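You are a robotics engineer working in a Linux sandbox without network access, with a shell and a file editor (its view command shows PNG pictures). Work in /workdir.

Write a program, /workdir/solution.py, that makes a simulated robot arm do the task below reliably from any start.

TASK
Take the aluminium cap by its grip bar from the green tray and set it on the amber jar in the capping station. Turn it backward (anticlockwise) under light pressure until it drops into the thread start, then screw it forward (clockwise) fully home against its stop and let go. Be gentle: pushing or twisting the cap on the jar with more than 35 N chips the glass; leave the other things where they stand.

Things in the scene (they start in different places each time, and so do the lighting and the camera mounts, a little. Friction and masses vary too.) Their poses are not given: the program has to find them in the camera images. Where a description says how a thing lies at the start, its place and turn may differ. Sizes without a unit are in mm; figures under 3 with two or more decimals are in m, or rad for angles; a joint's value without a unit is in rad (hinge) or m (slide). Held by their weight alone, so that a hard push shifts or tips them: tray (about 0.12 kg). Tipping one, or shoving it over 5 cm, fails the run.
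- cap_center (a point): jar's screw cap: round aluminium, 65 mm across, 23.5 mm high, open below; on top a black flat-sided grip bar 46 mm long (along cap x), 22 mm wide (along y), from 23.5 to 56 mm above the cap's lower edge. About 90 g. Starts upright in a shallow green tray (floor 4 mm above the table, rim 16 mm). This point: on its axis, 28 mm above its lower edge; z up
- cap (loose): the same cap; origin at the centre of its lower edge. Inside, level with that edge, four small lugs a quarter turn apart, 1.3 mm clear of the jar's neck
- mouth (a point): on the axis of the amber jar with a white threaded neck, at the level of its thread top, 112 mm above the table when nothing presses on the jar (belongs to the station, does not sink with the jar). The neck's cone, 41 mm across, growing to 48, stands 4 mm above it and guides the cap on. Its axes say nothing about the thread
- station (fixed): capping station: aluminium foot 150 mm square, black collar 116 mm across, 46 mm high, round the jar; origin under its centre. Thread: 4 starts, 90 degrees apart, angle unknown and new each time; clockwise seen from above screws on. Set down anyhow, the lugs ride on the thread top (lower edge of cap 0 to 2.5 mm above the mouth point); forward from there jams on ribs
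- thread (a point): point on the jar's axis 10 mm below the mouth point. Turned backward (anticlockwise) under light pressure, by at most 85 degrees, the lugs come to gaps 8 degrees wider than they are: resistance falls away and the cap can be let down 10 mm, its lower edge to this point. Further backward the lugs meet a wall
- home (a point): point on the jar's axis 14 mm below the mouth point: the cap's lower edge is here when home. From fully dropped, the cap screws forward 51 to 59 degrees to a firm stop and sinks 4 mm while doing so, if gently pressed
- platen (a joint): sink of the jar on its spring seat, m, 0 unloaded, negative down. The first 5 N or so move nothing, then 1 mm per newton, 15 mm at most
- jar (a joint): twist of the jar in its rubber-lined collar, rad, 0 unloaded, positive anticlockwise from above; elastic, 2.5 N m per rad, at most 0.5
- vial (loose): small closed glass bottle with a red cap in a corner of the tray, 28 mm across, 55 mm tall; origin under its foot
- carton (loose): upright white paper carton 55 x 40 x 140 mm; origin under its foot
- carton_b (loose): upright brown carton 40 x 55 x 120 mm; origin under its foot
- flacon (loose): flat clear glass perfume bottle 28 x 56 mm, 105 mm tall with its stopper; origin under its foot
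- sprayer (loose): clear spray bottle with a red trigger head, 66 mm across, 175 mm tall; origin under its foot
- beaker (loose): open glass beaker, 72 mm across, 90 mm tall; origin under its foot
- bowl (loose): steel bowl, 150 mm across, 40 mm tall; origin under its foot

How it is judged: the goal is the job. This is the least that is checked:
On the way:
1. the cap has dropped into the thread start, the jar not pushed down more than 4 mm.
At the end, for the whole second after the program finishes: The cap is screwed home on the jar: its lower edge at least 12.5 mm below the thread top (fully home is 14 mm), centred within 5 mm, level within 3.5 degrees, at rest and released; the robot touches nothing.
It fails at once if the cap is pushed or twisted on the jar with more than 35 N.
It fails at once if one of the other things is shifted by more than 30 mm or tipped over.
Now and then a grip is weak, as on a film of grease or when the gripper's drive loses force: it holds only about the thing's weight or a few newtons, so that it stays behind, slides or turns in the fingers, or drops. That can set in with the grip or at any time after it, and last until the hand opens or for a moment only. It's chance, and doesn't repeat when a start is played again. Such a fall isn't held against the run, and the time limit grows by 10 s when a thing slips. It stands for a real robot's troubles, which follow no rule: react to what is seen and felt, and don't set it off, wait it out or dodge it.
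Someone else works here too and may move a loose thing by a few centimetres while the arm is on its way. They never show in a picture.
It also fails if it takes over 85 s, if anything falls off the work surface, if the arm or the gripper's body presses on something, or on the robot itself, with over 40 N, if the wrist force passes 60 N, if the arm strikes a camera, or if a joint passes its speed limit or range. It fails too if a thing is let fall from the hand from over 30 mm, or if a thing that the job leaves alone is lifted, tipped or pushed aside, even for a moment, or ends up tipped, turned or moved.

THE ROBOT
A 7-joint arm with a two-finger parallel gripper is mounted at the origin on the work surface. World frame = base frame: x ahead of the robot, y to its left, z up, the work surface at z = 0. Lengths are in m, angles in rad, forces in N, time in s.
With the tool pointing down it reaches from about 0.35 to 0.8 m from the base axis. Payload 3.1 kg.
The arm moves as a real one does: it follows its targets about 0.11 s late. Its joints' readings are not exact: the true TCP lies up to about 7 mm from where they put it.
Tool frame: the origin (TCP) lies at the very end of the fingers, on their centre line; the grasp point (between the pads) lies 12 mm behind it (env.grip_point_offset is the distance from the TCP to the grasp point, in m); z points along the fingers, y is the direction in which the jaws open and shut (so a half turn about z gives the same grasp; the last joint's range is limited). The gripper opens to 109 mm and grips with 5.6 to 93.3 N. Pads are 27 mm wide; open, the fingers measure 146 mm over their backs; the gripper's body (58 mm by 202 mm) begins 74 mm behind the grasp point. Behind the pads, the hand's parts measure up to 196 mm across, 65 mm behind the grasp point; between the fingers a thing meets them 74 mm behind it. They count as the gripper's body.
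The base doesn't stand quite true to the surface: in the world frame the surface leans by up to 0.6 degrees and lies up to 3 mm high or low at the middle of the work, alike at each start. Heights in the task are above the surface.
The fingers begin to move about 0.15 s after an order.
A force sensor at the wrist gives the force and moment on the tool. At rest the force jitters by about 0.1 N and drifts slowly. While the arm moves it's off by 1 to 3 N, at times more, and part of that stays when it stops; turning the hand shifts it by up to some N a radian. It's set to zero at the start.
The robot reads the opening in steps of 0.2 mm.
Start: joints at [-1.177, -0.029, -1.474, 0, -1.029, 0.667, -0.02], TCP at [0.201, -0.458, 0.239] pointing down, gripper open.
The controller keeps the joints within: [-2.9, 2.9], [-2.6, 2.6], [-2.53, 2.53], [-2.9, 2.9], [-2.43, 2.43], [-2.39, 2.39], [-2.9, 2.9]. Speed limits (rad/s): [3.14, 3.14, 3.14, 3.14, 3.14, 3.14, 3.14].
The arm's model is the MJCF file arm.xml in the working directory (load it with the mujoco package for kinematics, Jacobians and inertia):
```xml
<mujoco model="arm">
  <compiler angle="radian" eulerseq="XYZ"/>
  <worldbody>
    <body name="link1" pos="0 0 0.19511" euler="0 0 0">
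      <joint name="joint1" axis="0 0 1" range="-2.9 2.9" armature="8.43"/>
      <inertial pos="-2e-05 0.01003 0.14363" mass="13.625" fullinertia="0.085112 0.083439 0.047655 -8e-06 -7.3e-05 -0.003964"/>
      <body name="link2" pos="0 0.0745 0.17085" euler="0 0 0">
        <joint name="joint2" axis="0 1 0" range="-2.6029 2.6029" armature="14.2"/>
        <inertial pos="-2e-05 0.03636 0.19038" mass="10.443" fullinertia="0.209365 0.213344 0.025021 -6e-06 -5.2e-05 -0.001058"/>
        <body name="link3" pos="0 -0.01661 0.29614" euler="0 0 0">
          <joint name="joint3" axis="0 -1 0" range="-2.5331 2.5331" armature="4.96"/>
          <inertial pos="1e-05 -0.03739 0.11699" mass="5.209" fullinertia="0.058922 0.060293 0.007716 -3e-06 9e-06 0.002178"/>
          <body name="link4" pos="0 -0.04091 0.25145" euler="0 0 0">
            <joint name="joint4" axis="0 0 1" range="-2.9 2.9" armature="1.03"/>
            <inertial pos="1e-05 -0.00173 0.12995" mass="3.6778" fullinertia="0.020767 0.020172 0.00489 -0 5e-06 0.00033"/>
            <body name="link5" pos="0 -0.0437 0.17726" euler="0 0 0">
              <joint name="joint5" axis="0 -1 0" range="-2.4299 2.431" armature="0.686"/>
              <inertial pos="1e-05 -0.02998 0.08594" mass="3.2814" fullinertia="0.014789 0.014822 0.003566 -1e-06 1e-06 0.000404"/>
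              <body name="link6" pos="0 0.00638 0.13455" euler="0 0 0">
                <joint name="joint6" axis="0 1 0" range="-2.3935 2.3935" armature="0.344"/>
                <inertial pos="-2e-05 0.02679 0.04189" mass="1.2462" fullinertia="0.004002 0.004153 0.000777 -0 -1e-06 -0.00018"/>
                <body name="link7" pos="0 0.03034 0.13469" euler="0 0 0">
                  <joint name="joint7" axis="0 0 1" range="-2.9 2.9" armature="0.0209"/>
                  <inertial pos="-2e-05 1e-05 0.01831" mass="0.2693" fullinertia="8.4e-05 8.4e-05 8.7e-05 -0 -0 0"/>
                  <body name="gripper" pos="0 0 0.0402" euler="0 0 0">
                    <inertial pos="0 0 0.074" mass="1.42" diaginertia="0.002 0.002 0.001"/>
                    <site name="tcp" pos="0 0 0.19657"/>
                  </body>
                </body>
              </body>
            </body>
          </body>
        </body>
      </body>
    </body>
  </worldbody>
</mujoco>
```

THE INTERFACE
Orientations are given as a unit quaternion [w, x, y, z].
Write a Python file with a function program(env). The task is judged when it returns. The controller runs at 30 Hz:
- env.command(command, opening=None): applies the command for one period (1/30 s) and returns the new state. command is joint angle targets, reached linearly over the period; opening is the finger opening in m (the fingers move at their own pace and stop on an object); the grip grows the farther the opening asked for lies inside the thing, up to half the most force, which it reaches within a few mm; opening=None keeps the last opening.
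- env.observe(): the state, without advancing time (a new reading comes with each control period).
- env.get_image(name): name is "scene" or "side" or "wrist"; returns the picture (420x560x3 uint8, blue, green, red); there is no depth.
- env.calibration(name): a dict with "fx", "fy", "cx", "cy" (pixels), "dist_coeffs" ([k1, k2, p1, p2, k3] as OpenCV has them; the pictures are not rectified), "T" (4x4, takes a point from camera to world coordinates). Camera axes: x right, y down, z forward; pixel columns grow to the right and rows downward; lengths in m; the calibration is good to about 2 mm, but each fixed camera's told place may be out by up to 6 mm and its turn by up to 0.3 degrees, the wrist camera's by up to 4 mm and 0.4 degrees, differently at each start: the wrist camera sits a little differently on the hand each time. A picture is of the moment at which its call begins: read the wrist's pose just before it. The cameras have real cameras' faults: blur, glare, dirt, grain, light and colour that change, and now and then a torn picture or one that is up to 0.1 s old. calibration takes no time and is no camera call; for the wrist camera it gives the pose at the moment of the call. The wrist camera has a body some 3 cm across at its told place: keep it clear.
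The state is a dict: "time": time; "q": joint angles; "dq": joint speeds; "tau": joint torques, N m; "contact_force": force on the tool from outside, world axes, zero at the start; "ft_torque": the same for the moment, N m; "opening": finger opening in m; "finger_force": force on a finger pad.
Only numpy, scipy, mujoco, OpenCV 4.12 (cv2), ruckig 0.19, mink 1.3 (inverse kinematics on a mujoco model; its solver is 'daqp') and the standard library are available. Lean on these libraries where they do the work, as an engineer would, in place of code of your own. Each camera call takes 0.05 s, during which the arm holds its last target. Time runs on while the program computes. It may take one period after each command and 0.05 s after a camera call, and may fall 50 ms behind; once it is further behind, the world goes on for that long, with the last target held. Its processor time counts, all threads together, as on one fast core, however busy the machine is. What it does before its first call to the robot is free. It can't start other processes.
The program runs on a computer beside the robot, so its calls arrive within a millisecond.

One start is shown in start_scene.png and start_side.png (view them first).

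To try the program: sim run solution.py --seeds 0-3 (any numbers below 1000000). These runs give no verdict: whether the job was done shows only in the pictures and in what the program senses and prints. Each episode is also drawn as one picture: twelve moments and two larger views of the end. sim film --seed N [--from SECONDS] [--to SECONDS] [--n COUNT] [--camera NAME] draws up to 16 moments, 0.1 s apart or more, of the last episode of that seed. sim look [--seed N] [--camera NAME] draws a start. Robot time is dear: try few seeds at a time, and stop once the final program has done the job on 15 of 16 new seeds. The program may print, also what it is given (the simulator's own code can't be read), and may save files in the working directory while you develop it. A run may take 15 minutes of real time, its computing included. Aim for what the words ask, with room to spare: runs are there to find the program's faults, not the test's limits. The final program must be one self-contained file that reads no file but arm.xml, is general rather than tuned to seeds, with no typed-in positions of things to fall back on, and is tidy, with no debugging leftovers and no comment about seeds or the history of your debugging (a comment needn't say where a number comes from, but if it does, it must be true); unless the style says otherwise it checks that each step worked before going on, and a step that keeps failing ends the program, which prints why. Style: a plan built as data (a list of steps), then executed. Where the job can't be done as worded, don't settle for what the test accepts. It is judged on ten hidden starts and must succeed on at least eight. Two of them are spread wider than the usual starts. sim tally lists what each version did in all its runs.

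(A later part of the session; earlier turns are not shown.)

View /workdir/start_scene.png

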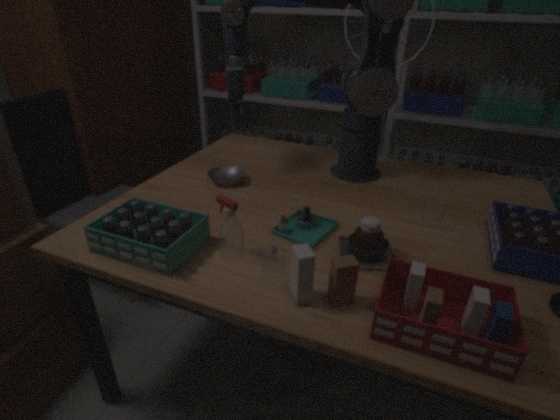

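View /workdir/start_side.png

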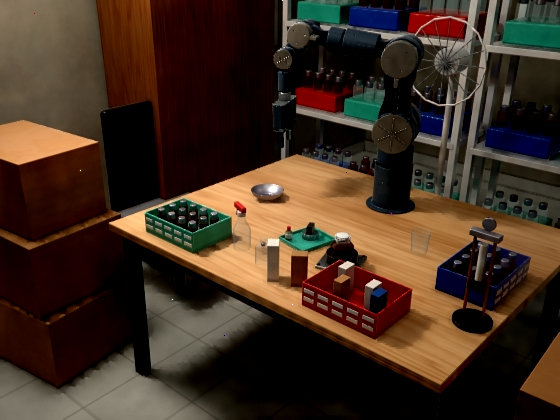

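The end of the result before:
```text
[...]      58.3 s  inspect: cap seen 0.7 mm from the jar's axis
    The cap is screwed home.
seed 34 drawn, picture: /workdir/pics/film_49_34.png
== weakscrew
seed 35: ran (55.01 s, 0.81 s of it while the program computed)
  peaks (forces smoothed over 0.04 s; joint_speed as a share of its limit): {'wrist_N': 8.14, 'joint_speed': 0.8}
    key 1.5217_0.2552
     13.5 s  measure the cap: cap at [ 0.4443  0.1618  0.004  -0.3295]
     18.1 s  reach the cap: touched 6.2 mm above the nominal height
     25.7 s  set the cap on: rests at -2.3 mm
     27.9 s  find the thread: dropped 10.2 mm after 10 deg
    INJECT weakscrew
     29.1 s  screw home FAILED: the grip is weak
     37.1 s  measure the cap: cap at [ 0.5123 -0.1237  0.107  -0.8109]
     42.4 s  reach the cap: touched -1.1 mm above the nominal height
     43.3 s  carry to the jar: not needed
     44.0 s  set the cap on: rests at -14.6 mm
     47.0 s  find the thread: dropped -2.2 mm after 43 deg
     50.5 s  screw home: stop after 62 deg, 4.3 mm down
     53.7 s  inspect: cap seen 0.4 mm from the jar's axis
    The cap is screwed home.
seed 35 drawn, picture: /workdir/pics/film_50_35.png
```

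```bash
cd /workdir; cat solution.py; awk 'length>115' solution.py
```

```text
"""Take the cap from its tray, find the jar's thread start and screw the cap home.

The wrist camera finds the jar and the cap by their outlines. Heights are found by touch, and
the cap is threaded on under force control. PLAN, near the end, lists the steps.

A hand pose is [x, y, z, yaw] of the TCP with the fingers pointing down; yaw grows anticlockwise
seen from above. Units are m, rad, N and s.
"""
from dataclasses import dataclass
from typing import Callable

import cv2
import mink
import mujoco
import numpy as np
import ruckig
from scipy.optimize import minimize

DT = 1 / 30
JOINT_SPEED = 2.5
REACH = (0.28, 0.85)  # from the base axis

# Dimensions of the things.
CAP_RADIUS, CAP_HEIGHT = 0.0325, 0.0235
BAR_LENGTH, BAR_WIDTH, BAR_TOP = 0.046, 0.022, 0.056
TRAY_FLOOR = 0.004
MOUTH_HEIGHT, THREAD_RADIUS = 0.112, 0.029
COLLAR_HEIGHT, COLLAR_RADIUS = 0.046, 0.058
DROP_DEPTH, HOME_DEPTH = 0.010, 0.014
JAR_STIFFNESS = 2.5  # N m per rad of twist

# Hand.
WIDE_OPEN, AROUND_BAR, GRIPPING = 0.109, 0.042, 0.010
FINGERTIP_GAP = 0.001
TRAVEL_HEIGHT = 0.22
SURVEY_POSES = [(0.50, 0.0, 0.49, 0.0), (0.62, 0.0, 0.45, 0.0), (0.50, 0.18, 0.45, 0.0),
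                (0.39, 0.0, 0.45, 0.0), (0.50, -0.18, 0.45, 0.0)]  # together they overlook the reach

# Forces and turning speeds on the jar.
TOUCH_FORCE, PRESS_FORCE = 3.0, 6.0
FORCE_LIMIT = 20.0
WALL_TORQUE, STOP_TORQUE = 0.16, 0.27
BACK_SPEED, SCREW_SPEED = np.radians(16), np.radians(25)
START_TURN = -0.17  # leaves the last joint equal room for turning backward and for screwing


class StepFailed(Exception):
    """A step's check found that it has not worked."""


def require(condition, reason):
    if not condition:
        raise StepFailed(reason)


def rotation2(angle):
    c, s = np.cos(angle), np.sin(angle)
    return np.array([[c, -s], [s, c]])


def bearing(xy):
    """The hand's yaw at which the last joint is in the middle of its range above xy."""
    return np.arctan2(xy[1], xy[0])


def nearest_half_turn(angle, near):
    return near + (angle - near + np.pi / 2) % np.pi - np.pi / 2


# ---------------------------------------------------------------------------------------- arm

class Arm:
    """Hand poses in, joint targets out; also keeps the latest readings."""

    def __init__(self, env):
        self.env = env
        self.model = mujoco.MjModel.from_xml_path("arm.xml")
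        self.sensed = mink.Configuration(self.model)
        self.target = mink.Configuration(self.model)
        self.tcp_task = mink.FrameTask("tcp", "site", position_cost=1.0, orientation_cost=1.0)
        self.posture_task = mink.PostureTask(self.model, cost=np.array([0, 0, 0, 0.03, 0, 0.003, 0]))
        joints = [self.model.joint(i).name for i in range(self.model.njnt)]
        self.limits = [mink.ConfigurationLimit(self.model, min_distance_from_limits=0.04),
                       mink.VelocityLimit(self.model, dict.fromkeys(joints, JOINT_SPEED))]
        self.state = env.observe()
        self.target.update(self.state["q"])
        self.posture_task.set_target(self.state["q"])
        self.goal = self.pose()
        self.bias = np.zeros(4)
        self.wrench = np.zeros(4)  # force x, y, z and moment about z, less the bias, smoothed

    def tool_frame(self):
        self.sensed.update(self.state["q"])
        return self.sensed.get_transform_frame_to_world("tcp", "site").as_matrix()

    def pose(self):
        frame = self.tool_frame()
        ahead = bearing(frame[:2, 3])
        axis = rotation2(-ahead) @ -frame[:2, 0]
        return np.r_[frame[:3, 3], ahead + np.arctan2(axis[1], axis[0])]

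    def raw_wrench(self):
        return np.r_[self.state["contact_force"], self.state["ft_torque"][2]]

    def tick(self, goal, opening=None):
        """Command a hand pose for one control period."""
        self.goal = np.array(goal, float)
        turn = mink.SO3.from_z_radians(self.goal[3]) @ mink.SO3.from_y_radians(np.pi)
        self.tcp_task.set_target(mink.SE3.from_rotation_and_translation(turn, self.goal[:3]))
        speed = mink.solve_ik(self.target, [self.tcp_task, self.posture_task], DT, "daqp",
                              damping=1e-6, limits=self.limits)
        self.target.integrate_inplace(speed, DT)
        self.state = self.env.command(self.target.q, opening)
        self.wrench += 0.5 * (self.raw_wrench() - self.bias - self.wrench)

    def hold(self, seconds, opening=None):
        for _ in range(round(seconds / DT)):
            self.tick(self.goal, opening)

    def move(self, goal, speed=0.4, opening=None):
        """Move on a straight line. The turn is planned for the last joint, to bound its speed."""
        start, end = ([*map(float, pose[:3]), pose[3] - bearing(pose)] for pose in (self.goal, goal))
        request = ruckig.InputParameter(4)
        request.current_position, request.target_position = start, end
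        request.max_velocity = [speed] * 3 + [1.9]
        request.max_acceleration = [1.0] * 3 + [5.0]
        request.max_jerk = [6.0] * 3 + [30.0]
        request.synchronization = ruckig.Synchronization.Phase
        path = ruckig.Trajectory(4)
        ruckig.Ruckig(4).calculate(request, path)
        for t in np.arange(DT, path.duration + DT, DT):
            *place, turn = path.at_time(min(t, path.duration))[0]
            self.tick([*place, turn + bearing(place)], opening)

    def move_to_height(self, z, **options):
        self.move([*self.goal[:2], z, self.goal[3]], **options)

    def tare(self):
        """Come to rest and take the present load as zero."""
        self.hold(0.3)
        readings = []
        for _ in range(7):
            self.tick(self.goal)
            readings.append(self.raw_wrench())
        self.bias = np.mean(readings, axis=0)
        self.wrench = np.zeros(4)

    def feel_down(self, expected):
        """Go down, slowly near the expected height, until something is touched; False if nothing is."""
        while self.wrench[2] < TOUCH_FORCE:
            height = self.goal[2] - expected
            if height < -0.02:
                return False
            self.tick(self.goal - [0, 0, DT * (0.025 if height > 0.016 else 0.008), 0])
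        return True

    def comply(self, press, turn_speed):
        """One period of pressing down with a force while giving way sideways and turning."""
        side = self.wrench[:2]
        ignored = 0.6 if self.wrench[2] > 2.5 else 1.5  # in the air, small forces are the sensor's error
        give = np.clip(0.0012 * (np.linalg.norm(side) - ignored), 0, 0.008) * side / (np.linalg.norm(side) + 1e-9)
        rise = np.clip(0.0018 * (self.wrench[2] - press), -0.01, 0.02)
        self.tick(self.goal + DT * np.r_[give, rise, turn_speed])


# ------------------------------------------------------------------------------------- vision

def circle_outline(radius, z, count=60):
    """An outline is (points, tangents), each n x 3."""
    a = np.linspace(0, 2 * np.pi, count, endpoint=False)
    return (np.c_[radius * np.cos(a), radius * np.sin(a), np.full(count, z)],
            np.c_[-np.sin(a), np.cos(a), np.zeros(count)])


def bar_outline():
    corners = np.array([[1, 1], [-1, 1], [-1, -1], [1, -1], [1, 1]]) * [BAR_LENGTH / 2, BAR_WIDTH / 2]
    points, tangents = [], []
    for a, b in zip(corners, corners[1:]):
        length = np.linalg.norm(b - a)
        for share in np.linspace(0.07, 0.93, round(length / 0.002)):
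            points.append([*(a + share * (b - a)), BAR_TOP])
            tangents.append([*((b - a) / length), 0.0])
    return np.array(points), np.array(tangents)


def joined(*outlines):
    return tuple(np.vstack(part) for part in zip(*outlines))


CAP_OUTLINE = joined(circle_outline(CAP_RADIUS, CAP_HEIGHT), bar_outline())
CAP_FRONT_OUTLINE = tuple(part[CAP_OUTLINE[0][:, 0] > 0.005] for part in CAP_OUTLINE)  # not hidden by the hand
NECK_OUTLINE = circle_outline(THREAD_RADIUS, 0.0, 90)
COLLAR_OUTLINE = circle_outline(COLLAR_RADIUS, COLLAR_HEIGHT - MOUTH_HEIGHT, 90)

# Least View.agreement that counts as a sighting.
CAP_AGREEMENT, NECK_AGREEMENT, COLLAR_AGREEMENT = 0.6, 0.55, 0.62


def edge_tensor(image):
    """Per pixel: edge energy, and the two components of its doubled direction."""
    smooth = cv2.GaussianBlur(image, (0, 0), 0.8)
    gx, gy = cv2.Sobel(smooth, -1, 1, 0, scale=1 / 8), cv2.Sobel(smooth, -1, 0, 1, scale=1 / 8)
    return np.dstack([(gx * gx + gy * gy).sum(2), (gx * gx - gy * gy).sum(2), (2 * gx * gy).sum(2)])


def ring_mean(image, inner, outer):
    y, x = np.mgrid[-int(outer):int(outer) + 1, -int(outer):int(outer) + 1]
    kernel = ((np.hypot(x, y) >= inner) & (np.hypot(x, y) <= outer)).astype(float)
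    return cv2.filter2D(image, -1, kernel / kernel.sum())


def circle_evidence(image, radius):
    """Per pixel: about 1 where an edge runs all round it at the radius, about 0 elsewhere."""
    energy, cos2, sin2 = cv2.split(edge_tensor(image))
    energy += 0.04 ** 2
    reach = int(radius) + 3
    y, x = np.mgrid[-reach:reach + 1, -reach:reach + 1]
    weight = np.exp(-0.5 * ((np.hypot(x, y) - radius) / 0.7) ** 2)
    weight /= weight.sum()
    angle = 2 * np.arctan2(y, x)
    return (cv2.filter2D(cos2 / energy, -1, weight * np.cos(angle))
            + cv2.filter2D(sin2 / energy, -1, weight * np.sin(angle)))


class View:
    """An undistorted wrist picture with the pose from which it was taken."""

    CELL = 0.002  # size of a pixel of the top-down maps

    def __init__(self, picture, calibration, camera_shift=(0, 0, 0)):
        c = calibration
        intrinsics = np.array([[c["fx"], 0, c["cx"]], [0, c["fy"], c["cy"]], [0, 0, 1]])
        picture = cv2.undistort(cv2.medianBlur(picture, 3), intrinsics, np.array(c["dist_coeffs"]))
        frame = np.array(c["T"], float)
        frame[:3, 3] += camera_shift
        self.origin = frame[:3, 3]
        self.projection = intrinsics @ np.linalg.inv(frame)[:3]
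        self.image = np.log(picture.astype(np.float32) + 12)
        self.edges = edge_tensor(self.image)

    def top_down(self, z, centre, reach):
        """The picture laid on the level plane at height z: columns along x, rows along y."""
        size = int(2 * reach / self.CELL) + 1
        to_world = np.array([[self.CELL, 0, centre[0] - reach], [0, self.CELL, centre[1] - reach],
                             [0, 0, z], [0, 0, 1]])
        return cv2.warpPerspective(self.image, self.projection @ to_world, (size, size),
                                   flags=cv2.INTER_LINEAR | cv2.WARP_INVERSE_MAP,
                                   borderMode=cv2.BORDER_REPLICATE)

    def best_places(self, score, centre, reach, least):
        """xy of up to three separate peaks of a top-down score map, best first."""
        places = []
        for _ in range(3):
            _, peak, _, cell = cv2.minMaxLoc(score)
            xy = np.asarray(centre) - reach + self.CELL * np.array(cell)
            if peak >= least and REACH[0] < np.linalg.norm(xy) < REACH[1]:
                places.append(xy)
            cv2.circle(score, cell, round(0.03 / self.CELL), 0, -1)
        return places

    def search_jar(self, centre, reach):
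        """Places where a light round neck stands above a dark round collar."""
        neck, collar = (self.top_down(z, centre, reach) for z in (MOUTH_HEIGHT, COLLAR_HEIGHT))
        contrast = (ring_mean(neck[..., 0], 0, 0.018 / self.CELL)
                    - ring_mean(collar[..., 0], 0.040 / self.CELL, 0.054 / self.CELL))
        roundness = (circle_evidence(neck, THREAD_RADIUS / self.CELL)
                     + circle_evidence(collar, COLLAR_RADIUS / self.CELL))
        return self.best_places(np.clip(2 * contrast, 0, 1) * roundness, centre, reach, least=0.7)

    def search_cap(self, z, centre, reach):
        """Places where something like the cap, a light disc with a dark middle, stands at height z."""
        disc, bar = (self.top_down(z + h, centre, reach) for h in (CAP_HEIGHT, BAR_TOP - 0.008))
        contrast = (ring_mean(disc[..., 0], 0.022 / self.CELL, 0.030 / self.CELL)
                    - ring_mean(bar[..., 0], 0, 0.010 / self.CELL))
        roundness = circle_evidence(disc, CAP_RADIUS / self.CELL)
        return self.best_places(np.clip(0.6 + 3 * contrast, 0, 1) * roundness, centre, reach, least=0.2)

    def project(self, points):
        pixels = points @ self.projection[:, :3].T + self.projection[:, 3]
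        return pixels[..., :2] / pixels[..., 2:]

    def on_level(self, point, z):
        """xy at which the line of sight through the point meets height z."""
        ray = point - self.origin
        return (self.origin + ray * (z - self.origin[2]) / ray[2])[:2]

    def edges_along(self, outline, poses):
        """For each pose [x, y, z, yaw] and outline point: the edge energy, and its part along the outline."""
        poses = np.atleast_2d(poses)
        c, s = np.cos(poses[:, 3:]), np.sin(poses[:, 3:])
        points, tangents = (np.stack([c * v[:, 0] - s * v[:, 1], s * v[:, 0] + c * v[:, 1],
                                      np.ones_like(c) * v[:, 2]], axis=-1) for v in outline)
        points += poses[:, None, :3]
        pixels = self.project(points)
        along = self.project(points + 0.001 * tangents) - pixels
        angle = 2 * np.arctan2(along[..., 1], along[..., 0])
        edges = cv2.remap(self.edges, pixels.astype(np.float32), None, cv2.INTER_LINEAR)
        return edges[..., 0], -(edges[..., 1] * np.cos(angle) + edges[..., 2] * np.sin(angle))

    def match(self, outline, poses):
        """For each pose, how strong (0 to 1) the edges under the outline are; peaks sharply."""
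        strength = np.sqrt(np.maximum(self.edges_along(outline, poses)[1], 0))
        return (strength / (strength + 0.08)).mean(axis=1)

    def agreement(self, outline, pose):
        """How well the edges under the outline run its way: 1 if all do, about 0 on clutter."""
        energy, aligned = self.edges_along(outline, pose)
        return (aligned / (energy + 0.015 ** 2)).mean()

    def fit(self, outline, candidates, steps):
        """Refine the best of the candidate poses along the axes with non-zero steps: (pose, agreement)."""
        start = candidates[np.argmax(self.match(outline, candidates))]
        axes = np.diag(steps)[np.flatnonzero(steps)]
        simplex = np.vstack([np.zeros(len(axes)), np.eye(len(axes))])
        best = minimize(lambda u: -self.match(outline, start + u @ axes)[0], simplex[0], method="Nelder-Mead",
                        bounds=[(-6, 6)] * len(axes),
                        options={"initial_simplex": simplex, "xatol": 0.05, "fatol": 1e-3})
        pose = start + best.x @ axes
        return pose, self.agreement(outline, pose)

    def fit_jar(self, outline, xy):
        near = np.arange(-0.003, 0.0031, 0.001)
        candidates = grid(xy[0] + near, xy[1] + near, MOUTH_HEIGHT + np.array([-0.005, 0, 0.005]), [0])
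        return self.fit(outline, candidates, [0.001, 0.001, 0.002, 0])

    def fit_cap(self, xy, z):
        near = np.arange(-0.003, 0.0031, 0.0015)
        candidates = grid(xy[0] + near, xy[1] + near, [z], np.radians(np.arange(0, 180, 4)))
        return self.fit(CAP_OUTLINE, candidates, [0.001, 0.001, 0.002, 0.03])


def grid(*axes):
    return np.stack(np.meshgrid(*axes), axis=-1).reshape(-1, len(axes))


def see_jar(view, near, reach):
    """xy of the jar's axis, or None."""
    for xy in view.search_jar(near, reach):
        pose, score = view.fit_jar(NECK_OUTLINE, xy)
        if score > NECK_AGREEMENT and view.fit_jar(COLLAR_OUTLINE, xy)[1] > COLLAR_AGREEMENT:
            return view.on_level(pose[:3], MOUTH_HEIGHT)
    return None


def see_cap(view, near, reach, z):
    """Pose of the upright cap, at near or within reach of it, its lower edge at about height z; or None."""
    fits = [view.fit_cap(xy, z) for xy in [near, *view.search_cap(z, near, reach)]]
    pose, score = max(fits, key=lambda fit: fit[1])
    if score < CAP_AGREEMENT:
        return None
    return np.r_[view.on_level(pose[:3] + [0, 0, CAP_HEIGHT], z + CAP_HEIGHT), z, pose[3]]


def cap_is_below(view, cap):
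    """With the fingers just above the bar: is the cap still at the given pose?"""
    pose, score = view.fit_cap(cap[:2], cap[2])
    xy = view.on_level(pose[:3] + [0, 0, CAP_HEIGHT], cap[2] + CAP_HEIGHT)
    turn = nearest_half_turn(pose[3], cap[3]) - cap[3]
    return score > 0.5 and np.linalg.norm(xy - cap[:2]) < 0.005 and abs(turn) < 0.12


def cap_is_between_fingers(view, cap):
    """With the fingers astride the bar: does no other place along the bar fit clearly better?"""
    shifts = np.arange(-0.03, 0.0301, 0.0005)
    along = np.r_[np.cos(cap[3]), np.sin(cap[3]), 0, 0]
    scores = view.match(CAP_FRONT_OUTLINE, cap + shifts[:, None] * along)
    return scores[np.abs(shifts) < 0.004].max() > 0.9 * scores.max()


# ---------------------------------------------------------------------------------------- job

class Job:
    """The steps of the task, and what they have learnt so far."""

    def __init__(self, env):
        self.env = env
        self.arm = Arm(env)
        self.camera_offset = np.zeros(2)  # correction of the camera's place, in the hand's axes
        self.height_error = None          # height as the arm reads it, less height above the table
        self.jar = None                   # xy of the jar's axis
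        self.cap = None                   # pose of the cap's lower edge where it was last seen
        self.jar_measured = False
        self.cap_on_jar = False
        self.pressing = False

    # Looking.

    def look(self):
        shift = np.r_[rotation2(self.arm.goal[3]) @ self.camera_offset, 0.0]
        calibration = self.env.calibration("wrist")
        return View(self.env.get_image("wrist"), calibration, shift)

    def sight(self, detect, what):
        """Come to rest and detect something in picture after picture, until two of them agree."""
        self.arm.hold(0.35)
        found = []
        for _ in range(6):
            now = detect(self.look())
            self.arm.hold(DT)
            if now is None:
                continue
            for before in found:
                if np.linalg.norm(now[:2] - before[:2]) < 0.0015:
                    return np.r_[(now[:2] + before[:2]) / 2, now[2:]]
            found.append(now)
        raise StepFailed(f"{what} is not seen clearly")

    def search(self, detect, what, poses):
        for pose in poses:
            self.travel(np.array(pose))
            try:
                return self.sight(detect, what)
            except StepFailed:
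                continue
        raise StepFailed(f"{what} is nowhere to be seen")

    def measure(self, detect, what, place, yaws):
        """Sight a thing from one place at two turns of the hand.

        An error in the camera's mounting turns with the hand while the thing stays put, so the
        two sightings give both: (what detect returns, corrected; the camera's remaining offset).
        """
        seen = []
        for yaw in yaws:
            self.travel(np.r_[place, yaw])
            seen.append(self.sight(detect, what))
        system = np.vstack([np.hstack([np.eye(2), -rotation2(yaw)]) for yaw in yaws])
        xy, offset = np.split(np.linalg.solve(system, np.concatenate([s[:2] for s in seen])), 2)
        return np.r_[xy, seen[-1][2:]], offset

    # Moving and feeling.

    def travel(self, goal):
        """Take the empty hand to a pose, over the top of everything if it is far."""
        arm = self.arm
        if np.linalg.norm(arm.goal[:2] - goal[:2]) > 0.04:
            if arm.goal[2] < TRAVEL_HEIGHT:
                arm.move_to_height(TRAVEL_HEIGHT)
            arm.move([*goal[:2], max(goal[2], TRAVEL_HEIGHT), goal[3]], speed=0.5, opening=WIDE_OPEN)
        arm.move(goal, opening=WIDE_OPEN)

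    def hand_height(self, above_mouth):
        """Height of the TCP at which the held cap's lower edge is so far above the jar's mouth."""
        return MOUTH_HEIGHT + above_mouth + CAP_HEIGHT + FINGERTIP_GAP + self.height_error

    def cap_level(self):
        """Height of the held cap's lower edge above the jar's mouth."""
        return self.arm.pose()[2] - self.hand_height(0.0)

    def thread_angle(self):
        """The held cap's turn on the jar, allowing for the jar's own twist in its collar."""
        return self.arm.pose()[3] + self.arm.wrench[3] / JAR_STIFFNESS

    def holds_cap(self):
        return self.arm.state["opening"] > BAR_WIDTH - 0.004

    def check_held(self):
        require(self.holds_cap(), "the cap has slipped out of the fingers")

    def check_firm(self):
        self.check_held()
        require(self.arm.state["opening"] < BAR_WIDTH + 0.0015, "the bar is askew in the fingers")
        require(self.arm.state["finger_force"] > 15.0, "the grip is weak")

    def press(self, turn_speed=0.0):
        """One period of light pressure on the jar."""
        self.pressing = True
        self.arm.comply(PRESS_FORCE, turn_speed)
        self.check_held()
        require(np.linalg.norm(self.arm.wrench[:3]) < FORCE_LIMIT, "the force on the cap is too high")
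        require(self.cap_level() > -0.026, "the cap has gone down without meeting the jar")
        if turn_speed:
            self.check_firm()
            require(abs(self.arm.state["q"][6]) < 2.8, "the wrist cannot turn further")

    def press_until_seated(self):
        steady = 0
        for _ in range(round(8.0 / DT)):
            self.press()
            steady = steady + 1 if self.arm.wrench[2] > PRESS_FORCE - 1.5 else 0
            if steady * DT > 0.35:
                return
        raise StepFailed("the cap does not come to rest on the jar")

    # Steps.

    def find_jar(self):
        self.jar = self.search(lambda view: see_jar(view, view.origin[:2], 0.42), "the jar", SURVEY_POSES)

    def find_cap(self):
        def anywhere(view):
            on_jar = see_cap(view, self.jar, 0.03, MOUTH_HEIGHT - DROP_DEPTH / 2)
            return on_jar if on_jar is not None else see_cap(view, view.origin[:2], 0.42, TRAY_FLOOR)

        here = self.arm.goal
        self.cap = self.search(anywhere, "an upright cap",
                               [(*here[:2], max(here[2], TRAVEL_HEIGHT), here[3])] + SURVEY_POSES)
        self.cap_on_jar = self.cap[2] > COLLAR_HEIGHT

    def measure_jar(self):
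        near = self.jar
        self.jar, offset = self.measure(lambda view: see_jar(view, near, 0.08), "the jar",
                                        [*near, MOUTH_HEIGHT + 0.055], bearing(near) + np.array([-1.4, 1.4]))
        require(np.linalg.norm(offset) < 0.014, "the two sightings of the jar disagree")
        self.camera_offset += offset
        self.jar_measured = True
        return f"jar at {self.jar.round(4)}, camera off by {offset.round(4)}"

    def measure_cap(self):
        near, z = self.cap[:2], self.cap[2]
        middle = bearing(near)
        yaw = nearest_half_turn(self.cap[3], middle + START_TURN)
        self.cap, offset = self.measure(lambda view: see_cap(view, near, 0.10, z), "the cap",
                                        [*near, max(z + 0.11, 0.15)], [yaw - np.copysign(2.3, yaw - middle), yaw])
        require(np.linalg.norm(offset) < 0.004, "the cap moved between the two sightings")
        self.cap[3] = nearest_half_turn(self.cap[3], yaw)
        return f"cap at {self.cap.round(4)}"

    def reach_cap(self):
        """Straddle the bar and go down until the fingertips touch the cap's top."""
        arm = self.arm
        x, y, z, yaw = self.cap
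        top = z + CAP_HEIGHT
        arm.move([x, y, z + BAR_TOP + 0.02, yaw], opening=AROUND_BAR)
        arm.tare()
        require(any(cap_is_below(self.look(), self.cap) for _ in range(4)), "the cap has been moved")
        require(arm.feel_down(top), "the fingers do not meet the cap")
        touch = arm.pose()[2]
        require(touch - top < 0.02, "the fingers have met something above the cap's top")
        arm.move_to_height(touch + FINGERTIP_GAP)
        arm.hold(0.15)
        require(any(cap_is_between_fingers(self.look(), self.cap) for _ in range(3)), "the cap has been moved")
        if self.height_error is None:
            self.height_error = touch - top
        return f"touched {1000 * (touch - top):.1f} mm above the nominal height"

    def grip(self):
        self.arm.hold(0.8, GRIPPING)
        self.check_firm()

    def carry(self):
        arm, z = self.arm, self.hand_height(0.034)
        arm.move_to_height(z)
        self.check_held()
        arm.move([*self.jar, z, bearing(self.jar) + START_TURN])
        arm.tare()
        self.check_held()

    def set_on_jar(self):
        self.press_until_seated()
        level = self.cap_level()
        require(level < 0.006, f"the cap rests {1000 * level:.0f} mm too high: slid in the fingers or off centre")
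        return f"rests at {1000 * level:.1f} mm"

    def find_thread(self):
        """Turn backward while the lugs bear on something, until the cap drops or meets the wall."""
        arm = self.arm
        start, level = arm.goal[3], self.cap_level()
        for _ in range(round(14.0 / DT)):
            if self.cap_level() < level - 0.006 or arm.wrench[3] < -WALL_TORQUE:
                break
            require(arm.goal[3] - start < np.radians(105), "no thread start within a quarter turn")
            self.press(BACK_SPEED * np.clip((arm.wrench[2] - 2.5) / 2, 0, 1))
        self.press_until_seated()
        drop = level - self.cap_level()
        require(drop > 0.0075 or self.cap_level() < -0.007, "the cap has not dropped")
        return f"dropped {1000 * drop:.1f} mm after {np.degrees(arm.goal[3] - start):.0f} deg"

    def screw_home(self):
        arm = self.arm
        start, level = self.thread_angle(), self.cap_level()
        while arm.wrench[3] < STOP_TORQUE:
            require(start - arm.goal[3] < np.radians(85), "the cap turns on without a stop")
            self.press(-SCREW_SPEED * np.clip(1.3 - arm.wrench[3] / STOP_TORQUE, 0.3, 1))
        self.press_until_seated()
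        turned, sunk = np.degrees(start - self.thread_angle()), 1000 * (level - self.cap_level())
        report = f"stop after {turned:.0f} deg, {sunk:.1f} mm down"
        require(turned > 46 and sunk > 2.0, report + ": not home")
        return report

    def let_go(self):
        """Let the jar untwist and rise, open the fingers and back away upward."""
        arm = self.arm
        if self.pressing:
            for _ in range(round(1.0 / DT)):
                arm.comply(1.5, np.clip(1.2 * arm.wrench[3], -0.3, 0.3))
        self.pressing = False
        arm.hold(0.5, max(AROUND_BAR, arm.state["opening"]))
        arm.move_to_height(max(arm.goal[2], TRAVEL_HEIGHT), speed=0.2)
        arm.hold(0.3, WIDE_OPEN)

    def put_back(self):
        """Return a badly held cap to where it was taken from: let go on the neck, it could topple."""
        arm = self.arm
        if self.holds_cap() and not self.cap_on_jar:
            hanging = max(self.cap_level(), 0.0)
            down = self.cap[2] + CAP_HEIGHT + self.height_error + hanging
            self.pressing = False
            arm.move_to_height(self.hand_height(hanging + 0.02))
            arm.move([*self.cap[:2], arm.goal[2], self.cap[3]])
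            arm.move_to_height(down + 0.015)
            arm.tare()
            arm.feel_down(down - 0.005)
        self.let_go()

    def inspect(self):
        home = MOUTH_HEIGHT - HOME_DEPTH
        cap = self.sight(lambda view: see_cap(view, self.jar, 0.03, home), "the cap on the jar")
        off_centre = np.linalg.norm(cap[:2] - self.jar)
        require(off_centre < 0.005, "the cap is not centred on the jar")
        return f"cap seen {1000 * off_centre:.1f} mm from the jar's axis"


# --------------------------------------------------------------------------------------- plan

@dataclass(frozen=True)
class Step:
    name: str
    run: Callable[[Job], str | None]              # may return a report; raises StepFailed if it has not worked
    resume_at: str                                # after a failure: the step to go on from ...
    recover: Callable[[Job], None] = Job.let_go   # ... once this has freed the hand
    skip_if: Callable[[Job], bool] = lambda job: False


PLAN = [
    Step("find the jar", Job.find_jar, resume_at="find the jar"),
    Step("find the cap", Job.find_cap, resume_at="find the cap"),
    Step("measure the jar", Job.measure_jar, resume_at="find the jar", skip_if=lambda job: job.jar_measured),
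    Step("measure the cap", Job.measure_cap, resume_at="find the cap"),
    Step("reach the cap", Job.reach_cap, resume_at="find the cap"),
    Step("grip the bar", Job.grip, resume_at="find the cap"),
    Step("carry to the jar", Job.carry, resume_at="find the cap", skip_if=lambda job: job.cap_on_jar),
    Step("set the cap on", Job.set_on_jar, resume_at="find the cap", recover=Job.put_back),
    Step("find the thread", Job.find_thread, resume_at="find the cap"),
    Step("screw home", Job.screw_home, resume_at="find the cap"),
    Step("let go", Job.let_go, resume_at="let go"),
    Step("inspect", Job.inspect, resume_at="inspect"),
]
MAX_FAILURES = 3  # of any one step


def program(env):
    job = Job(env)
    names = [step.name for step in PLAN]
    failures = dict.fromkeys(names, 0)
    index = 0
    while index < len(PLAN):
        step = PLAN[index]
        try:
            report = "not needed" if step.skip_if(job) else step.run(job)
            print(f"{job.arm.state['time']:5.1f} s  {step.name}: {report or 'done'}")
            index += 1
        except StepFailed as reason:
            print(f"{job.arm.state['time']:5.1f} s  {step.name} FAILED: {reason}")
            failures[step.name] += 1
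            step.recover(job)
            if failures[step.name] == MAX_FAILURES:
                print(f"Giving up: '{step.name}' failed {MAX_FAILURES} times; the last time, {reason}.")
                return
            index = names.index(step.resume_at)
    print("The cap is screwed home.")
```

```bash
cd /workdir; python - <<'E'
s=open('solution.py').read()
def rep(a,b):
    global s
    assert s.count(a)==1,(s.count(a),a); s=s.replace(a,b)
rep("# together they overlook the reach","# hand poses from which to search the table")
rep('''    def tool_frame(self):
        self.sensed.update(self.state["q"])
        return self.sensed.get_transform_frame_to_world("tcp", "site").as_matrix()

    def pose(self):
        frame = self.tool_frame()
''','''    def pose(self):
        """The hand's pose according to the joint readings."""
        self.sensed.update(self.state["q"])
        frame = self.sensed.get_transform_frame_to_world("tcp", "site").as_matrix()
''')
rep("camera_shift=(0, 0, 0))","camera_shift)")
rep("# Forces and turning speeds on the jar.","# Forces, torques (N m) and turning speeds.")
open('solution.py','w').write(s)
E
sim run solution.py --seeds 100-107 | tee dev/f1.txt | grep -v -e ': done' -e printed -e 'measure the' -e touched
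```

```text
seed 100: ran (39.82 s, 0.55 s of it while the program computed)
  peaks (forces smoothed over 0.04 s; joint_speed as a share of its limit): {'wrist_N': 7.97, 'joint_speed': 0.8}
     25.9 s  set the cap on: rests at 1.2 mm
     32.4 s  find the thread: dropped 12.6 mm after 76 deg
     35.4 s  screw home: stop after 55 deg, 4.1 mm down
     38.5 s  inspect: cap seen 0.8 mm from the jar's axis
    The cap is screwed home.
seed 101: ran (36.4 s, 0.63 s of it while the program computed)
  peaks (forces smoothed over 0.04 s; joint_speed as a share of its limit): {'wrist_N': 7.06, 'joint_speed': 0.81}
     25.4 s  set the cap on: rests at -1.5 mm
     28.9 s  find the thread: dropped 10.1 mm after 31 deg
     31.9 s  screw home: stop after 56 deg, 4.1 mm down
     35.1 s  inspect: cap seen 1.3 mm from the jar's axis
    The cap is screwed home.
seed 102: ran (36.58 s, 0.67 s of it while the program computed)
  peaks (forces smoothed over 0.04 s; joint_speed as a share of its limit): {'wrist_N': 9.7, 'joint_speed': 0.8}
     27.0 s  set the cap on: rests at -1.4 mm
     29.1 s  find the thread: dropped 9.9 mm after 10 deg
     32.1 s  screw home: stop after 57 deg, 4.4 mm down
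     35.3 s  inspect: cap seen 0.5 mm from the jar's axis
    The cap is screwed home.
seed 103: ran (37.35 s, 0.65 s of it while the program computed)
  peaks (forces smoothed over 0.04 s; joint_speed as a share of its limit): {'wrist_N': 8.36, 'joint_speed': 0.8}
     26.0 s  set the cap on: rests at -2.4 mm
     29.9 s  find the thread: dropped 10.0 mm after 39 deg
     32.9 s  screw home: stop after 55 deg, 4.2 mm down
     36.0 s  inspect: cap seen 0.5 mm from the jar's axis
    The cap is screwed home.
seed 104: ran (46.3 s, 1.17 s of it while the program computed)
  peaks (forces smoothed over 0.04 s; joint_speed as a share of its limit): {'wrist_N': 8.4, 'joint_speed': 0.8}
     18.2 s  reach the cap FAILED: the cap has been moved
     30.4 s  reach the cap FAILED: the cap has been moved
     42.8 s  reach the cap FAILED: the cap has been moved
    Giving up: 'reach the cap' failed 3 times; the last time, the cap has been moved.
seed 105: ran (38.78 s, 0.47 s of it while the program computed)
  peaks (forces smoothed over 0.04 s; joint_speed as a share of its limit): {'wrist_N': 8.19, 'joint_speed': 0.8}
     26.3 s  set the cap on: rests at -1.5 mm
     31.3 s  find the thread: dropped 10.3 mm after 57 deg
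     34.3 s  screw home: stop after 56 deg, 4.0 mm down
     37.5 s  inspect: cap seen 0.6 mm from the jar's axis
    The cap is screwed home.
seed 106: ran (40.67 s, 0.53 s of it while the program computed)
  peaks (forces smoothed over 0.04 s; joint_speed as a share of its limit): {'wrist_N': 8.15, 'joint_speed': 0.8}
     26.5 s  set the cap on: rests at 0.7 mm
     33.2 s  find the thread: dropped 12.2 mm after 78 deg
     36.2 s  screw home: stop after 56 deg, 4.3 mm down
     39.4 s  inspect: cap seen 0.4 mm from the jar's axis
    The cap is screwed home.
seed 107: ran (39.84 s, 0.47 s of it while the program computed)
  peaks (forces smoothed over 0.04 s; joint_speed as a share of its limit): {'wrist_N': 8.35, 'joint_speed': 0.8}
     27.5 s  set the cap on: rests at -1.6 mm
     32.3 s  find the thread: dropped 10.0 mm after 54 deg
     35.4 s  screw home: stop after 57 deg, 4.4 mm down
     38.5 s  inspect: cap seen 0.2 mm from the jar's axis
    The cap is screwed home.
seed 100 drawn, picture: /workdir/pics/film_58_100.png
seed 101 drawn, picture: /workdir/pics/film_58_101.png
seed 102 drawn, picture: /workdir/pics/film_58_102.png
seed 103 drawn, picture: /workdir/pics/film_58_103.png
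seed 104 drawn, picture: /workdir/pics/film_58_104.png
seed 105 drawn, picture: /workdir/pics/film_58_105.png
seed 106 drawn, picture: /workdir/pics/film_58_106.png
seed 107 drawn, picture: /workdir/pics/film_58_107.png
8 run
```

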